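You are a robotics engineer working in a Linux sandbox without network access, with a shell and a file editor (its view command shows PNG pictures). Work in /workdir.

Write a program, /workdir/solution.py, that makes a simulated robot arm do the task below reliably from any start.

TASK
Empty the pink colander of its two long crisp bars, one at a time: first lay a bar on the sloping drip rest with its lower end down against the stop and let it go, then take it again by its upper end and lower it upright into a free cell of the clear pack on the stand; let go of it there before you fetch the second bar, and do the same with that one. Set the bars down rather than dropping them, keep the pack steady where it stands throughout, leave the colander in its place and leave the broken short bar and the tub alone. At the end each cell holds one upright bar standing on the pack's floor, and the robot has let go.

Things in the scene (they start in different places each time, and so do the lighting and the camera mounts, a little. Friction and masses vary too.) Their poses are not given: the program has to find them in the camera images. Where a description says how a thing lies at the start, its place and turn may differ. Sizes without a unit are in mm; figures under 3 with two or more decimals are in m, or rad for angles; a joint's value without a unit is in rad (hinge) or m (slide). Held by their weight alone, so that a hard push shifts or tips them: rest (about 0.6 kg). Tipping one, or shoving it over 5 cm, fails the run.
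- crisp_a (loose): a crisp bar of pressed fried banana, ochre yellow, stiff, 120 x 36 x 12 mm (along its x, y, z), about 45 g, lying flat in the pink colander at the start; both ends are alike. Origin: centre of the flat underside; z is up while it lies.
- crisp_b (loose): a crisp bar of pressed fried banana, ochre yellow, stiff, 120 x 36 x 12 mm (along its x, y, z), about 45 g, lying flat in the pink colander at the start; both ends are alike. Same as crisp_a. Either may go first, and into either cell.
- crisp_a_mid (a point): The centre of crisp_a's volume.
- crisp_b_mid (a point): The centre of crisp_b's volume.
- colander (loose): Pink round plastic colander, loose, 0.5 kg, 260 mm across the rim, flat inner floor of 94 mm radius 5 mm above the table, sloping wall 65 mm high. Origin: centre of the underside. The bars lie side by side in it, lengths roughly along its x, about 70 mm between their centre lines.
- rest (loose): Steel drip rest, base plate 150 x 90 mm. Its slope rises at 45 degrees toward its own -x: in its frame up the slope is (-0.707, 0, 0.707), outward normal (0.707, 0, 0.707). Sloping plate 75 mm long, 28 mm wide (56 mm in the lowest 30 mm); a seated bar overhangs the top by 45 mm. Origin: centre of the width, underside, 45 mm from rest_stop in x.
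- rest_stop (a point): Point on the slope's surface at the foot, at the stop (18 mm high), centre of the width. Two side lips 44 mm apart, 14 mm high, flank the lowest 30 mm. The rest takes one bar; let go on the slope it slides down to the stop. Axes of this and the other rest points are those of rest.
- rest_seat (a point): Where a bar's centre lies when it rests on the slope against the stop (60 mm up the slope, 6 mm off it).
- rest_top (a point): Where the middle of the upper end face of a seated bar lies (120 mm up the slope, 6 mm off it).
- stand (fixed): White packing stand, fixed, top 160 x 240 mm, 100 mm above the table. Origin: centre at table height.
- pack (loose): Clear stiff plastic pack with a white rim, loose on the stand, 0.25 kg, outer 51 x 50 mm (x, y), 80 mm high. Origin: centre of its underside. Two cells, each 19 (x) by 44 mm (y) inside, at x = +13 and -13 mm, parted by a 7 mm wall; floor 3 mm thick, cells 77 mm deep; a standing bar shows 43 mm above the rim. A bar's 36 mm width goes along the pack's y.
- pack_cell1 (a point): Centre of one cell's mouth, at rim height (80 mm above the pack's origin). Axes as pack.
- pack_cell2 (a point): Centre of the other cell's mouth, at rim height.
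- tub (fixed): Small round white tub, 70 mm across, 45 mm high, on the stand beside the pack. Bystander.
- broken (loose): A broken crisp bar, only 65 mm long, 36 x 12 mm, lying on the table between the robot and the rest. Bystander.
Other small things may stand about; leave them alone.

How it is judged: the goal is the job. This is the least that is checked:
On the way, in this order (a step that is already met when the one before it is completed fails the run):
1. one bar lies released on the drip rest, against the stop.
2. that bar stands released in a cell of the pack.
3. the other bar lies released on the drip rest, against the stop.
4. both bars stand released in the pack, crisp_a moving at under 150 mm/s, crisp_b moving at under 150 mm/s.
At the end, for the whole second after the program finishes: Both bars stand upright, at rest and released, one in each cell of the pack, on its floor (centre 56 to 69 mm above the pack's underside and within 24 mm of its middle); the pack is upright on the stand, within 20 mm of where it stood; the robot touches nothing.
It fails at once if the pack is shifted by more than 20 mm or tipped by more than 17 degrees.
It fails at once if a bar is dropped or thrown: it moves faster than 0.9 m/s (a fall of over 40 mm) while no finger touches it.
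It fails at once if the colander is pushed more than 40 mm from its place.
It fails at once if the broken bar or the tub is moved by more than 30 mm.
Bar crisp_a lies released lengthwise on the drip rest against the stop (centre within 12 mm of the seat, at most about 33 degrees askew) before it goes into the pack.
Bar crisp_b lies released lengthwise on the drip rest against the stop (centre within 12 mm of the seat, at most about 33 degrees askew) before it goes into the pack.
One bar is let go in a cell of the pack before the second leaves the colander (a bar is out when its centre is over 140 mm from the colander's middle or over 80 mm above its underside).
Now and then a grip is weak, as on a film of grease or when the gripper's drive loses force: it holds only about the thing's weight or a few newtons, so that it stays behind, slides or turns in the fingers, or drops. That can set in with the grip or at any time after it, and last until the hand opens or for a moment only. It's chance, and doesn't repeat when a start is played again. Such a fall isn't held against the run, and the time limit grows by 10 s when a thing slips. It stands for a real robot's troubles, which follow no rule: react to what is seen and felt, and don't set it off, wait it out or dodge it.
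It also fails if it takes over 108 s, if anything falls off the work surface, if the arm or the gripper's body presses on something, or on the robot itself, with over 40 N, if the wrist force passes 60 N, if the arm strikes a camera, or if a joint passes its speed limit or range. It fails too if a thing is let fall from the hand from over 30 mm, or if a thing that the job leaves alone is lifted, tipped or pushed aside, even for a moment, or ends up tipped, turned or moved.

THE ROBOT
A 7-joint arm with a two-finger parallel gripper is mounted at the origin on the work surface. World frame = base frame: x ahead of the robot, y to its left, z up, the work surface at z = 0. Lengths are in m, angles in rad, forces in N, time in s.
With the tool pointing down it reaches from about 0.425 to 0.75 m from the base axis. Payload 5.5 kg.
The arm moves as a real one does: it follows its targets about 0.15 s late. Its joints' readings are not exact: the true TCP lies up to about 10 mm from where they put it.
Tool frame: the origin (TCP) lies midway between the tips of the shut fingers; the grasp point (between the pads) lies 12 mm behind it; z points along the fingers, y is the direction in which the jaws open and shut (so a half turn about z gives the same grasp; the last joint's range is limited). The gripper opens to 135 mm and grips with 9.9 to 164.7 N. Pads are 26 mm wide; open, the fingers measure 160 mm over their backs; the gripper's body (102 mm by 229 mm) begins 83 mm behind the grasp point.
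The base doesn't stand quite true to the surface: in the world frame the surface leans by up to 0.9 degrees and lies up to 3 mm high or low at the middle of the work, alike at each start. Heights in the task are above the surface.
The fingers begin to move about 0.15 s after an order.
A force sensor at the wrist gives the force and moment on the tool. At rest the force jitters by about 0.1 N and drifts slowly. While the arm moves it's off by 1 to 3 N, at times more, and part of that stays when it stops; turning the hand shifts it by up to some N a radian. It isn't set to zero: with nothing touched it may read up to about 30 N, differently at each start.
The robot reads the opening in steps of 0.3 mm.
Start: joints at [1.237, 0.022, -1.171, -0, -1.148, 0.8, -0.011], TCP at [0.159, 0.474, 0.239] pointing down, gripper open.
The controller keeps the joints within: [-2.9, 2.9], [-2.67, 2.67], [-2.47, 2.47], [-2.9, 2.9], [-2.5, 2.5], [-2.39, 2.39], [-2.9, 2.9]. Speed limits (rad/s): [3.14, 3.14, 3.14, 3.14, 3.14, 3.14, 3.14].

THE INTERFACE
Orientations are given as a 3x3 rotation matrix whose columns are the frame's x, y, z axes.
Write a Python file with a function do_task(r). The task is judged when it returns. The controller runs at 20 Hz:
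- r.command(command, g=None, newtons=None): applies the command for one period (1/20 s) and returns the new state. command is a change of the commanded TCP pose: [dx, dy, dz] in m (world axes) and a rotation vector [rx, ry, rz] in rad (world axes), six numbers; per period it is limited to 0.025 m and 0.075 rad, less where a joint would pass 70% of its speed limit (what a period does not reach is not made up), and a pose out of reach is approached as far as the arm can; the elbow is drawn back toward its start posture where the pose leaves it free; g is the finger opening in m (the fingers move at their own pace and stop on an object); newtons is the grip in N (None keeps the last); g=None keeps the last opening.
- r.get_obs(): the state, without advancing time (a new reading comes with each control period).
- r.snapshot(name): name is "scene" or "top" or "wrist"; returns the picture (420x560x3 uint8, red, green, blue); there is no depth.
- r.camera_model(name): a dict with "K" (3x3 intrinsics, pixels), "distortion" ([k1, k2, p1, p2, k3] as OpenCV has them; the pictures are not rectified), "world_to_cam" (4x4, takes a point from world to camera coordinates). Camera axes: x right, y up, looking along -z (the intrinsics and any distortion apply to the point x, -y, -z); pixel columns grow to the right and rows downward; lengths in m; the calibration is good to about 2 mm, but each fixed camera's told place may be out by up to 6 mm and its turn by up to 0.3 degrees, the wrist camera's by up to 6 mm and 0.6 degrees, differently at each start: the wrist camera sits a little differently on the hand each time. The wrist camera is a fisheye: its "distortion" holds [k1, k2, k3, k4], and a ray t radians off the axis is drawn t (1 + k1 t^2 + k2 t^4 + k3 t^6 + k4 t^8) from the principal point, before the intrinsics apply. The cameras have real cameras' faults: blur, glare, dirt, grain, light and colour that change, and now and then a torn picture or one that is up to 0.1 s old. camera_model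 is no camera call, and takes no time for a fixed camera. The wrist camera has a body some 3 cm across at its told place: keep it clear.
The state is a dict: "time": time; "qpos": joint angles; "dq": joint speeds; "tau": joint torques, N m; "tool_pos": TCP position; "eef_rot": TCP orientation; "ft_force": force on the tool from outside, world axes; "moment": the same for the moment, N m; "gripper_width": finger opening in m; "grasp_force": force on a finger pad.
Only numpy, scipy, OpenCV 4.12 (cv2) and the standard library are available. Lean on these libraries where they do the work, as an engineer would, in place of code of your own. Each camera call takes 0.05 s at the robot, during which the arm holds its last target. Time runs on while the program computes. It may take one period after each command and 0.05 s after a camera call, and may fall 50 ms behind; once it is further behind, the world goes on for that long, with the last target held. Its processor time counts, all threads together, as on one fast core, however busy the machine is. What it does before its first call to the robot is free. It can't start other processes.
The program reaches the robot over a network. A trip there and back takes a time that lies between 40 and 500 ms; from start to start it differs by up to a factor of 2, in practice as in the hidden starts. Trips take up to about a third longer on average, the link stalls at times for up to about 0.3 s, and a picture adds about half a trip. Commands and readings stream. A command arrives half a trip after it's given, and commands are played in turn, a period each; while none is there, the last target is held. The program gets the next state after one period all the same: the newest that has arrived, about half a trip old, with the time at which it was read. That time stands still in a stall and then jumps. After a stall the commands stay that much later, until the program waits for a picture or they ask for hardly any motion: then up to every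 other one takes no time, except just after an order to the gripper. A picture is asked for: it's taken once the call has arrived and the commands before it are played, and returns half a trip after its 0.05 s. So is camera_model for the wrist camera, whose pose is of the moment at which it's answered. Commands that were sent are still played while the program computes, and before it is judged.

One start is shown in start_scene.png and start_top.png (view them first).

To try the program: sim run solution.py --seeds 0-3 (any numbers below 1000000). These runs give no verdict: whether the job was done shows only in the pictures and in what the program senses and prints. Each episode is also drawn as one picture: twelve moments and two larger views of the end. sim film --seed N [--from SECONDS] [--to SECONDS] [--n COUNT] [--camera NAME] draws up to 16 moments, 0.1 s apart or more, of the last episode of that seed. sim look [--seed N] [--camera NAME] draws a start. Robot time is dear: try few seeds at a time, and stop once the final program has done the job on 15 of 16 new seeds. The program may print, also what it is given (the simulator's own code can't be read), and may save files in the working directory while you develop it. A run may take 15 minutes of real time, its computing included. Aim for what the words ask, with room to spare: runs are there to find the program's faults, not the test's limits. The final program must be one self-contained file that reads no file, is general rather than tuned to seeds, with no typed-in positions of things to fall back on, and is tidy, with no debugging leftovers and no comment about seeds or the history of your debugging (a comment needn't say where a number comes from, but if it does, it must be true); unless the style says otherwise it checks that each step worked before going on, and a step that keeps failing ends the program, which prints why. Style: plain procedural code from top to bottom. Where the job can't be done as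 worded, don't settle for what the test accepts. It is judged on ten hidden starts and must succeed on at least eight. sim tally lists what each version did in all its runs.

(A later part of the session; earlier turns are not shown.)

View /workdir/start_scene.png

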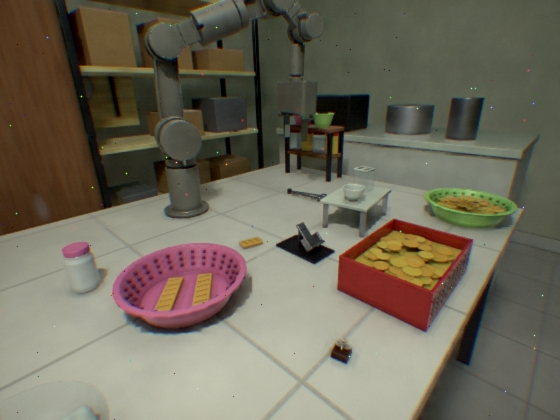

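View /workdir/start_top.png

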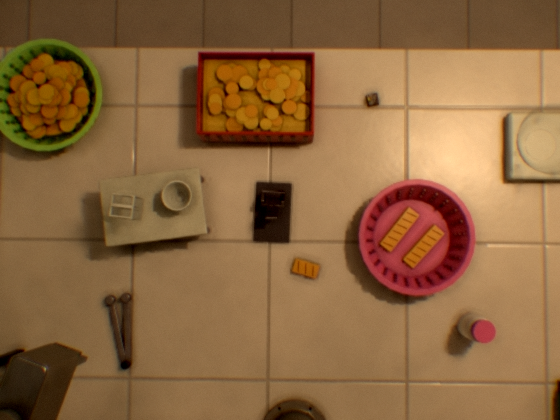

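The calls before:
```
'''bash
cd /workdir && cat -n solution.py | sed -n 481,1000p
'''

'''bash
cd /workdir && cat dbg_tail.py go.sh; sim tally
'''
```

```text
   481	
   482	
   483	def path(start, goals, speed, ramp=7):
   484	    """One pose a period through the goals, round the base, with soft starts, corners and stops."""
   485	    knots = np.array([to_polar(T) for T in [start, *goals]])
   486	    swing, outward, up, twist, pitch, roll = np.diff(knots, axis=0).T
   487	    length = norm([swing * np.maximum(knots[1:, 1], knots[:-1, 1]), outward, up], axis=0)
   488	    angle = np.maximum(norm([swing + twist, 1.5 * pitch, 1.5 * roll], axis=0), 0.7 * abs(twist))
   489	    times = np.r_[0, np.cumsum(np.maximum(length / speed, angle / 1.25) + 1e-6)] / PERIOD
   490	    ticks = np.arange(2 - ramp, np.ceil(times[-1]) + ramp)
   491	    columns = [np.convolve(np.interp(ticks, times, column), np.ones(ramp) / ramp, "valid") for column in knots.T]
   492	    return [from_polar(p) for p in np.transpose(columns)]
   493	
   494	
   495	def move(job, *goals, speed=0.4, opening=None):
   496	    step(job, opening=opening)
   497	    for target in path(job["target"], goals, speed):
   498	        step(job, target)
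   499	
   500	
   501	def wait(job, seconds):
   502	    return [step(job) for _ in range(round(seconds / PERIOD))][-1]
   503	
   504	
   505	def lower(job, legs, limit):
   506	    """Go through (pose, speed) legs until something pushes up by limit N. Returns whether it did."""
   507	    targets, start = [], job["target"]
   508	    for goal, speed in legs:
   509	        targets += path(start, [goal], speed, ramp=3)
   510	        start = goal
   511	    forces = [job["robot"].get_obs()["ft_force"][2]]
   512	    for target in targets + [start] * 8:
   513	        state = step(job, target)
   514	        forces.append(state["ft_force"][2])
   515	        if forces[-1] - np.median(forces[-30:]) > limit:
   516	            step(job, hand_pose(state))
   517	            return True
   518	    return False
   519	
   520	
   521	def feel_for(goal):
   522	    """The slow last legs down to where a held bar should bear, and a little beyond."""
   523	    return [(lifted(goal, 0.002), 0.008), (lifted(goal, -0.005), 0.003)]
   524	
   525	
   526	def look(job):
   527	    """A wrist picture taken with the arm at rest."""
   528	    robot = job["robot"]
   529	    for pause in (0.3, 0.15, 0.15, 0.15):
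   530	        wait(job, pause)
   531	        picture, state = robot.snapshot("wrist"), robot.get_obs()
   532	        if abs(state["dq"]).max() < 0.03:
   533	            break
   534	    start_from(job, state)
   535	    hand = job["target"]
   536	    return dict(make_view(picture, job["camera"]), T=job["mount"] @ inv(hand), hand=hand,
   537	                opening=state["gripper_width"], blockers=hand_boxes(hand, state["gripper_width"]))
   538	
   539	
   540	def grip_is_firm(state):
   541	    return state["grasp_force"] > 0.6 * GRIP_FORCE
   542	
   543	
   544	def grip_and_lift(job, bar):
   545	    """Close on the bar's sides and lift it a little. If the grip feels weak, put it back and grip afresh."""
   546	    grasp = job["target"]
   547	    for _ in range(2):
   548	        widths = [step(job, opening=0.0)["gripper_width"]]
   549	        for _ in range(25):
   550	            state = step(job)
   551	            widths.append(state["gripper_width"])
   552	            if grip_is_firm(state) and np.ptp(widths[-4:]) < 0.0007:
   553	                break
   554	        if abs(widths[-1] - BAR[1]) > 0.004:
   555	            raise RuntimeError("the fingers did not close on the bar's sides")
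   556	        if grip_is_firm(state):
   557	            grip = inv(hand_pose(state)) @ bar
   558	            job["grip"] = pose((0, inv(grip)[1, 3], 0)) @ grip
   559	            move(job, lifted(grasp, 0.015), speed=0.06)
   560	            if grip_is_firm(wait(job, 0.25)):
   561	                return
   562	            move(job, lifted(grasp, 0.001), speed=0.04)
   563	        let_go(job)
   564	    raise RuntimeError("the grip stays weak")
   565	
   566	
   567	def let_go(job):
   568	    job["grip"] = None
   569	    step(job, opening=OPENING)
   570	    if not any(step(job)["gripper_width"] > BAR[1] + 0.008 for _ in range(40)):
   571	        raise RuntimeError("the fingers do not open")
   572	
   573	
   574	# ---------------------------------------------------------------- planning
   575	
   576	def reach_margin(hand):
   577	    """How far the pose is inside what the arm does with ease; negative if outside."""
   578	    wrist = apply(hand, (0, 0, TOOL_LENGTH))
   579	    stretch = norm(wrist - LINKS[0])
   580	    twist = abs(wrap(heading(hand) - np.arctan2(wrist[1], wrist[0])))
   581	    return min(stretch - 0.285, 0.872 - stretch, norm(wrist[:2]) - 0.205, 0.1 * (2.8 - twist),
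   582	               0.2 * (50 * DEG - np.arccos(min(hand[2, 2], 1))))
   583	
   584	
   585	def obstacles(job):
   586	    """Points on the things that the hand has to keep clear of."""
   587	    outlines = [(job["tub"], circle(0.070)), (job["pack"], RIM[:4]), (job["stand"], rectangle(*STAND + 0.004)),
   588	                (job["broken"], rectangle(*BROKEN[:2])), (lifted(job["rest"], PLATE[2] / 2), rectangle(*PLATE[:2])),
   589	                (job["rest"] @ SLOPE, rectangle(0.075, 0.028) - (0.0375, 0, 0)),
   590	                (job["rest"] @ SLOPE, rectangle(0.036, 0.056) + (-0.012, 0, 0.014))]
   591	    outlines += [(lifted(job["stand"], -0.008), rectangle(*STAND - inset)) for inset in (0.01, 0.04, 0.07, 0.1)]
   592	    outlines += [(lifted(job["colander"], -0.02 * k), circle(0.26 - 0.022 * k)) for k in range(3)]
   593	    outlines += [(bar, rectangle(*BAR[:2])) for bar in job["packed"] + job["waiting"]]
   594	    return np.vstack([job["clutter"]] + [apply(T, along(outline, 0.01)[0]) for T, outline in outlines])
   595	
   596	
   597	def room(points, *hands):
   598	    """Least margin of the hand poses to the arm's limits and to the points.
   599	
   600	    A pose that clears the gripper's parts but not its whole envelope counts as only just clear.
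   601	    """
   602	    finger = OPENING / 2 + 0.007
   603	    boxes = np.array([[(0, 0, 0.195), (0.051, 0.115, 0.100)],               # envelope of the body
   604	                      [(0, 0, 0.204), (0.035, 0.111, 0.096)],               # body
   605	                      [(0, 0, 0.125), (0.031, finger + 0.04, 0.030)],       # slides
   606	                      [(0.035, 0, 0.125), (0.016, 0.025, 0.030)],           # boss on the far side
   607	                      [(-0.085, -0.017, 0.195), (0.035, 0.02, 0.02)],       # camera
   608	                      [(0, finger, 0.05), (0.012, 0.006, 0.047)],
   609	                      [(0, -finger, 0.05), (0.012, 0.006, 0.047)]])[:, :, None]
   610	    margins = []
   611	    for hand in hands:
   612	        local = apply(inv(hand), points)
   613	        beyond = abs(local[(abs(local[:, :2]) < 0.14).all(1)] - boxes[:, 0]) - boxes[:, 1]
   614	        gaps = (norm(np.maximum(beyond, 0), axis=2) + np.minimum(beyond.max(2), 0)).min(1, initial=0.1)
   615	        margins += [reach_margin(hand), max(gaps[0], 0.002), gaps[1:].min()]
   616	    return min(margins)
   617	
   618	
   619	def choose(options, margin, what):
   620	    """The first option with room to spare, or else the one with the most room."""
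   621	    scored = []
   622	    for option in options:
   623	        scored.append((margin(option), option))
   624	        if scored[-1][0] > 0.01:
   625	            break
   626	    most, option = best_of(scored)
   627	    if most < -0.001:
   628	        raise RuntimeError(f"there is no room to {what}")
   629	    return option
   630	
   631	
   632	def room_on_rest(job, points, grip):
   633	    """Margin for laying a bar on the rest with this grip, which must keep the fingers above the lips."""
   634	    return min(room(points, job["rest"] @ SEAT @ inv(grip)), 0.015 - inv(grip)[0, 3])
   635	
   636	
   637	def side_grasp(bar, tilt, offset):
   638	    """Hand pose on a lying bar, leaning by tilt toward its head and offset that way from its middle."""
   639	    return bar @ pose((0.003 - offset, 0, 0.013 * abs(np.sin(tilt)) - 0.0035), pitch=-tilt)
   640	
   641	
   642	def end_grasp(bar, tilt):
   643	    """Hand pose on a seated bar's upper end, leaning by tilt from upright."""
   644	    return bar @ pose((0.027 - BAR[0] / 2, 0, 0), pitch=-45 * DEG - tilt)
   645	
   646	
   647	def standing(pack, x, rise, lean=0.0):
   648	    """An upright bar with its foot x from the pack's middle and rise above the rim."""
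   649	    return pack @ pose((x, 0, rise), pitch=90 * DEG + lean) @ pose((-BAR[0] / 2, 0, 0))
   650	
   651	
   652	def hand_over_pack(job, pack, x, rise):
   653	    """Hand pose that holds the bar there; at the end of the arm's reach the bar leans as the cell allows."""
   654	    most = 20 if rise > 0 else min(12, 0.005 / -rise / DEG)
   655	    leans = sorted(np.arange(-int(most), int(most) + 1) * DEG, key=abs)
   656	    return choose((standing(pack, x, rise, lean) @ inv(job["grip"]) for lean in leans), reach_margin, "reach the pack")
   657	
   658	
   659	def lookout(point):
   660	    """Upright hand pose high over the point, or as near to that as the arm goes with ease."""
   661	    return from_polar([np.arctan2(point[1], point[0]), np.clip(norm(point[:2]), 0.45, 0.7), LOOKOUT_HEIGHT, 0, 0, 0])
   662	
   663	
   664	# ---------------------------------------------------------------- finding the things
   665	
   666	def survey_from_top(job):
   667	    """Rough places of the things, from the top camera."""
   668	    robot = job["robot"]
   669	    top = make_view(robot.snapshot("top"), robot.camera_model("top"))
   670	    top["T"] = top["T"] @ SURFACE
   671	
   672	    def plane(height, centre=WORK_CENTRE):
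   673	        return pose((*centre, height))
   674	
   675	    def apart(T, distance):
   676	        return lambda places: norm(places[..., :2] - T[:2, 3], axis=2) > distance
   677	
   678	    any_yaw = range(-90, 90, 6)
   679	    colander = require(search(top, "pink", 1, circle(0.265), plane(COLANDER_RIM), WORK_HALF, [0], 0.005),
   680	                       0.3, "the colander")
   681	    rest = require(search(top, "light", -1, rectangle(*PLATE[:2]), plane(PLATE[2]), WORK_HALF, any_yaw, 0.005, 0.1),
   682	                   0.5, "the rest")
   683	    tub = require(search(top, "light", 1, TUB_RING, plane(TUB_TOP), WORK_HALF, [0], 0.002, 0.02,
   684	                         lambda places: apart(colander, 0.16)(places) & apart(rest, 0.08)(places)), 0.15, "the tub")
   685	    _, broken = search(top, "yellow", 1, rectangle(*BROKEN[:2]), plane(BROKEN[2], rest[:2, 3] - (0.12, 0)),
   686	                       (0.14, 0.2), range(-90, 90, 10), 0.004, 0.03, apart(colander, 0.13))
   687	    floor, bars = plane(COLANDER_FLOOR + BAR[2], colander[:2, 3]), []
   688	    for _ in range(2):
   689	        bars.append(require(search(top, "yellow", 1, rectangle(*BAR[:2]), floor, (0.08, 0.08), any_yaw, 0.003, 0.03,
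   690	                                   apart(bars[0], 0.05) if bars else None), 0.5, "two bars in the colander"))
   691	
   692	    red, green, blue = cv2.split(cv2.blur(top["colour"], (3, 3)))
   693	    reddish = ((red - green > 0.2 * (red + green + 0.3)) & (red - green > 2 * (green - blue))).astype(np.uint8)
   694	    reddish, grid = birds_eye(top, cv2.morphologyEx(reddish, cv2.MORPH_OPEN, np.ones((3, 3), np.uint8)),
   695	                              plane(CLUTTER_TOP, colander[:2, 3]), (0.3, 0.3), 0.008)
   696	    job.update(colander=colander, rest=lifted(rest, -PLATE[2]), tub=tub, broken=lifted(broken, -BROKEN[2] / 2),
   697	               waiting=[lifted(bar, -BAR[2] / 2) for bar in bars],
   698	               clutter=grid[(reddish > 0) & apart(colander, 0.16)(grid)])
   699	
   700	
   701	def survey_from_hand(job):
   702	    """Calibrate the wrist camera, and with it measure the things on the stand and the rest."""
   703	    first = look(job)
   704	    move(job, raised(job["target"], LOOKOUT_HEIGHT - 0.02), lookout(job["tub"][:3, 3] * 1.15))
   705	    view = look(job)
   706	    job["mount"] = calibrate_camera([first, view], job["mount"])
   707	    view["T"] = job["mount"] @ inv(view["hand"])
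   708	    _, tub = search(view, "light", 1, TUB_RING, job["tub"], (0.03, 0.03), [0], 0.0015)
   709	    guesses = [search(view, "light", sign, RIM, lifted(tub, PACK_RIM - TUB_TOP), (0.18, 0.18), range(-90, 90, 6), 0.002,
   710	                      allowed=lambda places: abs(norm(places - tub[:3, 3], axis=2) - 0.13) < 0.06)[1]
   711	               for sign in (1, 0)]
   712	    _, pack = best_of(locate_pack(view, guess) for guess in guesses)
   713	    stand = pose((*(tub + pack)[:2, 3] / 2, STAND_TOP))
   714	    for half, yaws, cell in ((0.05, range(-90, 90, 5), 0.004), (0.01, range(-3, 4), 0.002)):
   715	        _, stand = search(view, "light", 0, rectangle(*STAND), stand, (half, half), yaws, cell, 0.01)
   716	
   717	    move(job, lookout(pack[:3, 3]))
   718	    view = look(job)
   719	    guesses = [pack, pack @ pose(yaw=np.pi / 2),
   720	               search(view, "light", 1, RIM, pack, (0.12, 0.12), range(-90, 90, 6), 0.002)[1]]
   721	    pack = require(best_of(locate_pack(view, guess) for guess in guesses), 0.3, "the pack")
   722	    job.update(tub=tub, pack=pack, stand=stand)
   723	
   724	    move(job, lookout(job["rest"][:3, 3]))
   725	    view = look(job)
   726	    _, rest = search(view, "light", -1, rectangle(*PLATE[:2]), lifted(job["rest"], PLATE[2]), (0.03, 0.03),
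   727	                     range(-8, 9, 2), 0.002, 0.1)
   728	    job["rest"] = lifted(rest, -PLATE[2])
   729	    measure_rest(job, view)
   730	
   731	
   732	def measure_rest(job, view, *bars):
   733	    fit = refine([view], rest_shape, job["rest"], (3, 3, 0.1, 0.01, 0.01, 1.5), blockers=[(T, BAR + 0.003) for T in bars])
   734	    job["rest"] = require(fit, 0.5, "the rest")
   735	
   736	
   737	def bar_on_seat(job, views):
   738	    """(match, pose) of a bar lying against the stop. Its foot is left out, as the steel mirrors it."""
   739	    seat, foot = job["rest"] @ SEAT, (job["rest"] @ SLOPE @ pose((0, 0, 0.007)), (0.016, 0.06, 0.022))
   740	    match, bar = refine(views, bar_shape, seat, (1.5, 3, 0.7, 1, 0.5, 3), blockers=[foot])
   741	    return match * (abs(apply(inv(seat), bar[:3, 3])) < (0.004, 0.008, 0.003)).all(), bar
   742	
   743	
   744	def bar_in_cell(job, view):
   745	    """(match, pose) of a bar standing on the floor of a cell that was free."""
   746	    pack, fits = job["pack"], [(0.0, None)]
   747	    blockers = [pack_box(pack)] + [(bar, BAR + 0.002) for bar in job["packed"]]
   748	    for x in free_cells(job):
   749	        guess = standing(pack, x, -CELL_DEPTH)
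   750	        if sample(crisp_mask(view), project(view, apply(guess, [[(0.008 - BAR[0] / 2, 0, 0)]]))).all():
   751	            fits.append(refine([view], bar_shape, guess, (1.5, 3, 3, 2, 2, 2), (4, 2, 1.5), blockers))
   752	    return best_of(fits)
   753	
   754	
   755	def free_cells(job):
   756	    taken = [apply(inv(job["pack"]), bar[:3, 3])[0] for bar in job["packed"]]
   757	    return [x for x in (CELL_OFFSET, -CELL_OFFSET) if all(x * other < 0 for other in taken)]
   758	
   759	
   760	def stray_blob(job, view, near):
   761	    """Pixels of the patch of crisp colour, near a point, that no known thing accounts for."""
   762	    mask = crisp_mask(view)
   763	    known = [(job["broken"], BROKEN + 0.025)] + [(bar, BAR + 0.012) for bar in job["packed"] + job["waiting"]]
   764	    for T, size in known:
   765	        cv2.fillConvexPoly(mask, cv2.convexHull(project(view, apply(T, corners(size))).astype(np.int32)), 0)
   766	    mask = cv2.morphologyEx(mask, cv2.MORPH_OPEN, np.ones((3, 3), np.uint8))
   767	    count, labels = cv2.connectedComponents(cv2.morphologyEx(mask, cv2.MORPH_CLOSE, np.ones((3, 3), np.uint8)))
   768	    seen, grid = birds_eye(view, labels.astype(np.float32), pose((*near[:2], 0.02)), (0.4, 0.4), 0.004)
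   769	    blobs = []
   770	    for label in range(1, count):
   771	        points = grid[seen == label]
   772	        if 0.0008 < len(points) * 0.004 ** 2 < 0.014:
   773	            blobs.append((-norm(points.mean(0)[:2] - near[:2]) - 0.05 * abs(np.log(len(points) / 280)), points))
   774	    if not blobs:
   775	        raise RuntimeError("the bar is nowhere to be seen")
   776	    return best_of(blobs)[1]
   777	
   778	
   779	def blob_ends(points):
   780	    """The middle of each end of a long patch."""
   781	    centre = points.mean(0)
   782	    axis = np.linalg.svd(points - centre, full_matrices=False)[2][0]
   783	    return centre + np.outer(np.percentile((points - centre) @ axis, [2, 98]), axis)
   784	
   785	
   786	def find_bar(job):
   787	    """Find the bar again after it got away. Returns the stage from which to go on."""
   788	    let_go(job)
   789	    near = job["bar"][:3, 3]
   790	    move(job, lifted(job["target"], 0.05), speed=0.15)
   791	    move(job, raised(job["target"], LOOKOUT_HEIGHT - 0.02), lookout(near), opening=0.135)
   792	    views = [look(job)]
   793	    if norm(near[:2] - job["pack"][:2, 3]) < 0.1 and bar_in_cell(job, views[0])[0] > 0.6:
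   794	        return "in pack"
   795	    match, seated = bar_on_seat(job, views)
   796	    if match > 0.8:
   797	        job["bar"] = seated
   798	        return "on rest"
   799	    ends = [blob_ends(stray_blob(job, views[0], near))]
   800	    middle = ends[0].mean(0)
   801	    eye = inv(views[0]["T"])[:3, 3]
   802	    sides = [lookout(middle) @ pose((0.02, y, 0)) for y in (0.1, -0.1)]
   803	    move(job, max(sides, key=lambda side: norm(side[:2, 3] - views[0]["hand"][:2, 3])))
   804	    views.append(look(job))
   805	    ends.append(blob_ends(stray_blob(job, views[1], middle)))
   806	    if np.diff(ends[0], axis=0)[0] @ np.diff(ends[1], axis=0)[0] < 0:
   807	        ends[1] = ends[1][::-1]
   808	
   809	    def triangulate(k):
   810	        return least_squares(lambda p: np.concatenate([project(view, p) - project(view, end[k])
   811	                                                       for view, end in zip(views, ends)]), ends[0][k]).x
   812	
   813	    head, foot = sorted(map(triangulate, (0, 1)), key=lambda end: -end[2])
   814	    run, centre = (foot - head) / norm(foot - head), (head + foot) / 2
   815	    guesses = [pose(centre, np.arctan2(run[1], run[0]), pitch, roll * DEG)
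   816	               for pitch in (0, -np.arcsin(run[2])) for roll in (0, -35, 35, 90)]
   817	    fits = [refine(views, bar_shape, guess, (15, 15, 15, 15, 15, 10), (8, 5, 3, 1.5)) for guess in guesses]
   818	    job["bar"] = bar = require(best_of(fits), 0.45, "how the bar lies")
   819	    floor = STAND_TOP if bar[2, 3] > 0.06 else COLANDER_FLOOR * (norm(bar[:2, 3] - job["colander"][:2, 3]) < 0.1)
   820	    if bar[2, 2] > np.cos(6 * DEG) and abs(bar[2, 3] - BAR[2] / 2 - floor) < 0.004:
   821	        job["bar"] = pose((*bar[:2, 3], floor + BAR[2] / 2), heading(bar))
   822	    return "lying"
   823	
   824	
   825	# ---------------------------------------------------------------- the steps of the job
   826	
   827	def pick_up(job):
   828	    """Take the lying bar by its sides, in such a way that it can be laid on the rest."""
   829	    bar, seat, points = job["bar"], job["rest"] @ SEAT, obstacles(job)
   830	    ways = sorted([bar, bar @ HALF_TURN],
   831	                  key=lambda way: abs(to_polar(way)[3]) + abs(wrap(heading(way) - heading(seat))))
   832	    options = [(way, tilt * DEG, offset) for tilts in ((22, 15, 30), (8, 40, 0, -15))
   833	               for offset in (0, 0.015, 0.03, 0.045, -0.02, -0.04) for tilt in tilts for way in ways]
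   834	
   835	    def margin(option):
   836	        grasp = side_grasp(*option)
   837	        later = room_on_rest(job, points, inv(grasp) @ option[0])
   838	        now = room(points, grasp, lifted(grasp, 0.03), lifted(grasp, 0.06))
   839	        return min(now, later) if later > 0 else min(now, now / 100)
   840	
   841	    bar, tilt, offset = choose(options, margin, "take the bar")
   842	    hover = lifted(side_grasp(bar, tilt, offset), 0.07)
   843	    route = [raised(job["target"], LOOKOUT_HEIGHT - 0.02), lifted(hover, 0.1)]
   844	    if room(points, *path(route[0], route[1:], 1.0, ramp=1)) < 0.02:
   845	        route[1] = raised(hover, LOOKOUT_HEIGHT - 0.02)
   846	    move(job, *route, hover, opening=OPENING)
   847	
   848	    view = look(job)
   849	    face = pose((0, 0, BAR[2] / 2))
   850	    _, top = search(view, "yellow", 1, rectangle(*BAR[:2]), bar @ face, (0.025, 0.025), range(-8, 9, 2), 0.002, 0.03)
   851	    spread = (4, 4, 0.3, 0.1, 0.1, 3) if bar[2, 2] > np.cos(DEG) else (4, 4, 3, 3, 3, 3)
   852	    job["bar"] = bar = require(refine([view], bar_shape, top @ inv(face), spread), 0.6, "the bar")
   853	
   854	    grasp = side_grasp(bar, tilt, offset)
   855	    move(job, lifted(grasp, 0.035), lifted(grasp, 0.018), speed=0.15)
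   856	    if lower(job, [(lifted(grasp, 0.003), 0.025), (grasp, 0.01)], 4):
   857	        if job["target"][2, 3] > grasp[2, 3] + 0.004:
   858	            raise RuntimeError("the fingers came down on something")
   859	        move(job, lifted(job["target"], 0.001))
   860	    grip_and_lift(job, bar)
   861	
   862	
   863	def set_down(job, place):
   864	    """Lower the held bar onto a place until it bears, and let go."""
   865	    job["bar"], goal = place, place @ inv(job["grip"])
   866	    move(job, lifted(goal, 0.04), lifted(goal, 0.022), speed=0.12)
   867	    lower(job, [(lifted(goal, 0.006), 0.025), *feel_for(goal)], 2.0)
   868	    if job["target"][2, 3] > goal[2, 3] + 0.007:
   869	        raise RuntimeError("the bar met something before it was down")
   870	    let_go(job)
   871	
   872	
   873	def put_back(job):
   874	    """Lay the held bar in its old place in the colander, from where it can be taken in a better way."""
   875	    points = obstacles(job)
   876	    place = choose([job["home"], job["home"] @ HALF_TURN], lambda way: room(points, way @ inv(job["grip"])),
   877	                   "put the bar back")
   878	    move(job, raised(job["target"], LOOKOUT_HEIGHT), raised(place @ inv(job["grip"]), 0.2), speed=CARRY_SPEED)
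   879	    set_down(job, place)
   880	
   881	
   882	def lay_on_rest(job):
   883	    """Lay the bar on the slope against the stop. Returns False if it is held in a way that won't do."""
   884	    points = obstacles(job)
   885	    if room_on_rest(job, points, job["grip"]) < -0.001:
   886	        return False
   887	    over, hover = (job["rest"] @ pose(offset) @ SEAT @ inv(job["grip"]) for offset in ((-0.05, 0, 0), (-0.015, 0, 0.055)))
   888	    route = [raised(job["target"], 0.18), raised(over, 0.19)]
   889	    if norm(job["target"][:2, 3] - job["colander"][:2, 3]) > 0.13:
   890	        route = [raised(T, LOOKOUT_HEIGHT) for T in route]
   891	    move(job, *route, hover, speed=CARRY_SPEED)
   892	
   893	    view = look(job)
   894	    bar = require(locate_held_bar(view, job["grip"]), 0.55, "the bar in the fingers")
   895	    job["grip"] = inv(view["hand"]) @ bar
   896	    measure_rest(job, view, bar)
   897	    if room_on_rest(job, points, job["grip"]) < -0.004:
   898	        return False
   899	    set_down(job, job["rest"] @ SEAT)
   900	
   901	    move(job, job["rest"] @ pose((-0.01, 0, 0.05)) @ inv(job["rest"]) @ job["target"], speed=0.15, opening=0.08)
   902	    view = look(job)
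   903	    measure_rest(job, view, job["bar"])
   904	    job["bar"] = require(bar_on_seat(job, [view]), 0.65, "the bar against the stop")
   905	    return True
   906	
   907	
   908	def take_from_rest(job):
   909	    """Take the seated bar by its upper end."""
   910	    bar, points = job["bar"], obstacles(job)
   911	    tilt = choose(np.arange(38, 10, -4) * DEG, lambda tilt: room(points, end_grasp(bar, tilt)), "take the bar again")
   912	    grasp, start = end_grasp(bar, tilt), job["target"]
   913	    route = [lifted(grasp, 0.035)]
   914	    if start[2, 3] > 0.2 or room(points, *path(start, route, 0.4, ramp=1)[::3]) < 0.005:
   915	        route = [raised(start, 0.2), raised(grasp, 0.2), *route]
   916	    move(job, *route, opening=OPENING + 0.006)
   917	    if lower(job, [(grasp, 0.05)], 6):
   918	        raise RuntimeError("the fingers came down on something")
   919	    grip_and_lift(job, bar)
   920	
   921	
   922	def put_in_pack(job):
   923	    """Lower the bar upright into a free cell until it stands on the floor, and let go."""
   924	    ways = sorted([job["pack"], job["pack"] @ HALF_TURN], key=lambda way: abs(to_polar(way)[3]))
   925	    job["pack"] = choose(ways, lambda way: reach_margin(standing(way, 0, -0.04) @ inv(job["grip"])), "reach the pack")
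   926	    hover, clear = hand_over_pack(job, job["pack"], 0.032, 0.075), raised(job["target"], 0.2)
   927	    move(job, clear, pose((*clear[:2, 3], hover[2, 3]), heading(clear)), hover, speed=CARRY_SPEED)
   928	
   929	    view = look(job)
   930	    bar = require(locate_held_bar(view, job["grip"]), 0.55, "the bar in the fingers")
   931	    before, job["grip"] = job["grip"], inv(view["hand"]) @ bar
   932	    pack = require(locate_pack(view, job["pack"], [(T, BAR + 0.002) for T in [bar, *job["packed"]]]), 0.2, "the pack")
   933	    job["packed"] = [pack @ inv(job["pack"]) @ T for T in job["packed"]]
   934	    job["pack"] = pack
   935	    if abs(wrap(pitch_of(job["grip"]) - pitch_of(before))) > 8 * DEG:
   936	        raise RuntimeError("the bar has turned in the fingers")
   937	
   938	    x = free_cells(job)[0]
   939	    over, mouth, entered, inside, floor = (hand_over_pack(job, pack, x, rise)
   940	                                           for rise in (0.065, 0.010, -0.008, -0.035, -CELL_DEPTH))
   941	    job["bar"] = standing(pack, x, -CELL_DEPTH)
   942	    move(job, over, mouth, speed=0.15)
   943	    lower(job, [(entered, 0.015), (inside, 0.05), (lifted(floor, 0.006), 0.05), *feel_for(floor)], 3.0)
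   944	    if job["target"][2, 3] > floor[2, 3] + 0.007:
   945	        move(job, mouth, lifted(mouth, 0.02), speed=0.08)
   946	        raise RuntimeError("the bar met something before it reached the pack's floor")
   947	    let_go(job)
   948	    move(job, lifted(job["target"], 0.03), raised(from_polar(to_polar(job["target"]) * (1, 1, 1, 1, 0, 0)), 0.27), speed=0.15)
   949	
   950	
   951	def pack_one_bar(job):
   952	    """Take the next bar all the way; after a mishap, go on from wherever the bar is."""
   953	    job["bar"] = job["home"] = job["waiting"].pop(0)
   954	    stage = "lying"
   955	    for _ in range(TRIES):
   956	        try:
   957	            if stage == "lost":
   958	                stage = find_bar(job)
   959	            if stage == "lying":
   960	                pick_up(job)
   961	                stage = "held by its middle"
   962	            if stage == "held by its middle":
   963	                if not lay_on_rest(job):
   964	                    put_back(job)
   965	                    stage = "lying"
   966	                    continue
   967	                stage = "on rest"
   968	            if stage == "on rest":
   969	                take_from_rest(job)
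   970	                stage = "held by its end"
   971	            if stage == "held by its end":
   972	                put_in_pack(job)
   973	            job["packed"].append(require(bar_in_cell(job, look(job)), 0.5, "the bar standing in its cell"))
   974	            return True
   975	        except RuntimeError as why:
   976	            print(f"bar {len(job['packed']) + 1}, {stage}: {why}")
   977	            if job["grip"] is None:
   978	                stage = "lost"
   979	    return False
   980	
   981	
   982	def survey(job):
   983	    for part in (survey_from_top, survey_from_hand):
   984	        for _ in range(TRIES):
   985	            try:
   986	                part(job)
   987	                break
   988	            except RuntimeError as why:
   989	                print(f"survey: {why}")
   990	        else:
   991	            return False
   992	    return True
   993	
   994	
   995	def do_task(r):
   996	    camera, state = r.camera_model("wrist"), r.get_obs()
   997	    job = dict(robot=r, camera=camera, mount=camera["world_to_cam"] @ read_pose(state), grip=None, packed=[])
   998	    start_from(job, state)
   999	    if survey(job) and pack_one_bar(job) and pack_one_bar(job):
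  1000	        print("both bars stand in the pack")
```

```text

import pickle as _pk, time as _tm, sys as _sys
np.set_printoptions(precision=1,suppress=True,linewidth=170)
_LOG=dict(steps=[],shots=[],fits=[],marks=[])
_HOOK=[None]
class _R:
    def __init__(s,r): s.r=r
    def command(s,c,g=None,n=None):
        if _HOOK[0]: c,g,n=_HOOK[0](s.r,c,g,n)
        o=s.r.command(c,g,n);_LOG['steps'].append((np.array(c),g,o));return o
    def get_obs(s): return s.r.get_obs()
    def camera_model(s,n): return s.r.camera_model(n)
    def snapshot(s,n):
        im=s.r.snapshot(n);_LOG['shots'].append((n,im,s.r.get_obs()));return im
def _slim(v): return {k:v[k] for k in v if k not in('colour','grey','light','yellow','pink')}
_mv=make_view
def make_view(p,c):
    v=_mv(p,c);v['id']=len(_LOG['shots'])-1;return v
_rf=refine
def _rel(A,B):
    D=inv(A)@B;return np.r_[D[:3,3]*1e3,Rotation.from_matrix(D[:3,:3]).as_rotvec()/DEG]
_LINE=[]
def refine(views,shape,guess,spread,reaches=(5,3,1.5),blockers=()):
    m,T=_rf(views,shape,guess,spread,reaches,blockers)
    _LOG['fits'].append(dict(views=[_slim(v) for v in views],shape=shape.__name__,guess=guess,T=T,m=m,spread=spread,reaches=reaches,blockers=list(blockers),t=_LOG['shots'][-1][2]['time'],by=_sys._getframe(1).f_code.co_name))
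    return m,T
_lp=locate_pack
def locate_pack(view,guess,blockers=()):
    m,T=_lp(view,guess,blockers)
    _LOG['fits'].append(dict(views=[_slim(view)],shape='pack_shape',guess=guess,T=T,m=m,blockers=list(blockers),t=_LOG['shots'][-1][2]['time'],by='pack'));return m,T
_lh=locate_held_bar
def locate_held_bar(view,grip):
    m,T=_lh(view,grip);_LINE.append('d%s'%_rel(view['hand']@grip,T));return m,T
_bs=bar_on_seat
def bar_on_seat(job,views):
    m,T=_bs(job,views);_LINE.append('seat%s rest%s'%(_rel(job['rest']@SEAT,T)[[0,1,2,5]],job['rest'][:2,3]*1e3));return m,T
_rq=require
def require(fit,least,what):
    _LINE.append('%s %.2f'%(what.replace('the ','').replace('bar in fingers','held')[:8],fit[0]));return _rq(fit,least,what)
_ch=choose
def choose(o,m,what):
    x=_ch(o,m,what)
    if what!='reach the pack' or m(x)<.008: _LINE.append('[room %.0f%s]'%(m(x)*1e3,' tilt %.0f off %.0f'%(x[1]/DEG,x[2]*1e3) if isinstance(x,tuple) else ' tilt %.0f'%(x/DEG) if np.ndim(x)==0 else ''))
    return x
_lo=lower
def lower(job,legs,limit):
    n=len(_LOG['steps']);t=_lo(job,legs,limit);_LOG['marks'].append((n,len(_LOG['steps']),_sys._getframe(1).f_code.co_name))
    over={'pick_up':0,'take_from_rest':0,'set_down':5,'put_in_pack':5}[_sys._getframe(1).f_code.co_name]
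    if t or over: _LINE.append('<%s %+.1f>'%('touch' if t else 'free',(job['target'][2,3]-legs[-1][0][2,3])*1e3-over))
    return t
_print=print;_RB=[None]
def print(*a): _print('%5.1f'%_RB[0].get_obs()['time'],*a)
def _wrap(name):
    f=globals()[name]
    def g(job):
        _LOG['marks'].append((len(_LOG['steps']),None,name));_JOB[0]=job;_STAGE[0]=name
        try: return f(job)
        finally:
            if name=='put_in_pack': _LINE.append('pack %s'%(job['pack'][:2,3]*1e3))
            if name=='survey_from_hand' and 'pack' in job: _LINE.append('rest %s %.0f pack %s'%(job['rest'][:2,3]*1e3,heading(job['rest'])/DEG,job['pack'][:2,3]*1e3))
            print(name,*_LINE);_LINE.clear()
    globals()[name]=g
_JOB=[None];_STAGE=[None]
for _n in 'survey_from_top survey_from_hand find_bar pick_up lay_on_rest take_from_rest put_in_pack'.split(): _wrap(_n)
_do=do_task
def do_task(r):
    _RB[0]=r
    try: _do(_R(r));print(*_LINE)
    finally:
        _LOG['job']={k:v for k,v in _JOB[0].items() if k!='robot'};_pk.dump(_LOG,open('d/last.pkl','wb'))
#!/bin/bash
cd /workdir; cat solution.py ${TAIL:-dbg_tail.py} > dbg.py
for s in "$@"; do sim run dbg.py --seeds $s | grep -v "^1 run"; mv d/last.pkl d/run_$s.pkl; done
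version 1, probe0.py: 2 runs, on seeds 0-1; peak wrist force 0 N, highest fall 0 mm, largest shift of a thing to be left alone 0 mm
version 2, probe1.py: 1 runs, on seeds 0; peak wrist force 3 N, highest fall 0 mm, largest shift of a thing to be left alone 0 mm
version 3, probe2.py: 6 runs, on seeds 1-2,9,11,17-18; peak wrist force 4 N, highest fall 0 mm, largest shift of a thing to be left alone 0 mm
version 4, dbg.py: 1 runs, on seeds 0; peak wrist force 31 N, highest fall 1 mm, largest shift of a thing to be left alone 6 mm
version 5, dbg.py: 2 runs, on seeds 3,17; peak wrist force 30 N, highest fall 1 mm, largest shift of a thing to be left alone 9 mm
version 6, dbg.py: 2 runs, on seeds 3,17; peak wrist force 24 N, highest fall 0 mm, largest shift of a thing to be left alone 0 mm
version 7, dbg.py: 4 runs, on seeds 1,9,11,19; peak wrist force 30 N, highest fall 0 mm, largest shift of a thing to be left alone 0 mm
version 8, dbg.py: 1 runs, on seeds 5; peak wrist force 14 N, highest fall 82 mm, largest shift of a thing to be left alone 0 mm
version 9, dbg.py: 1 runs, on seeds 8; peak wrist force 71 N, highest fall 111 mm, largest shift of a thing to be left alone 0 mm
version 10, dbg.py: 1 runs, on seeds 8; peak wrist force 21 N, highest fall 138 mm, largest shift of a thing to be left alone 0 mm
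version 11, dbg.py: 1 runs, on seeds 10; peak wrist force 21 N, highest fall 90 mm, largest shift of a thing to be left alone 1 mm
The program as it stands hasn't run.
```

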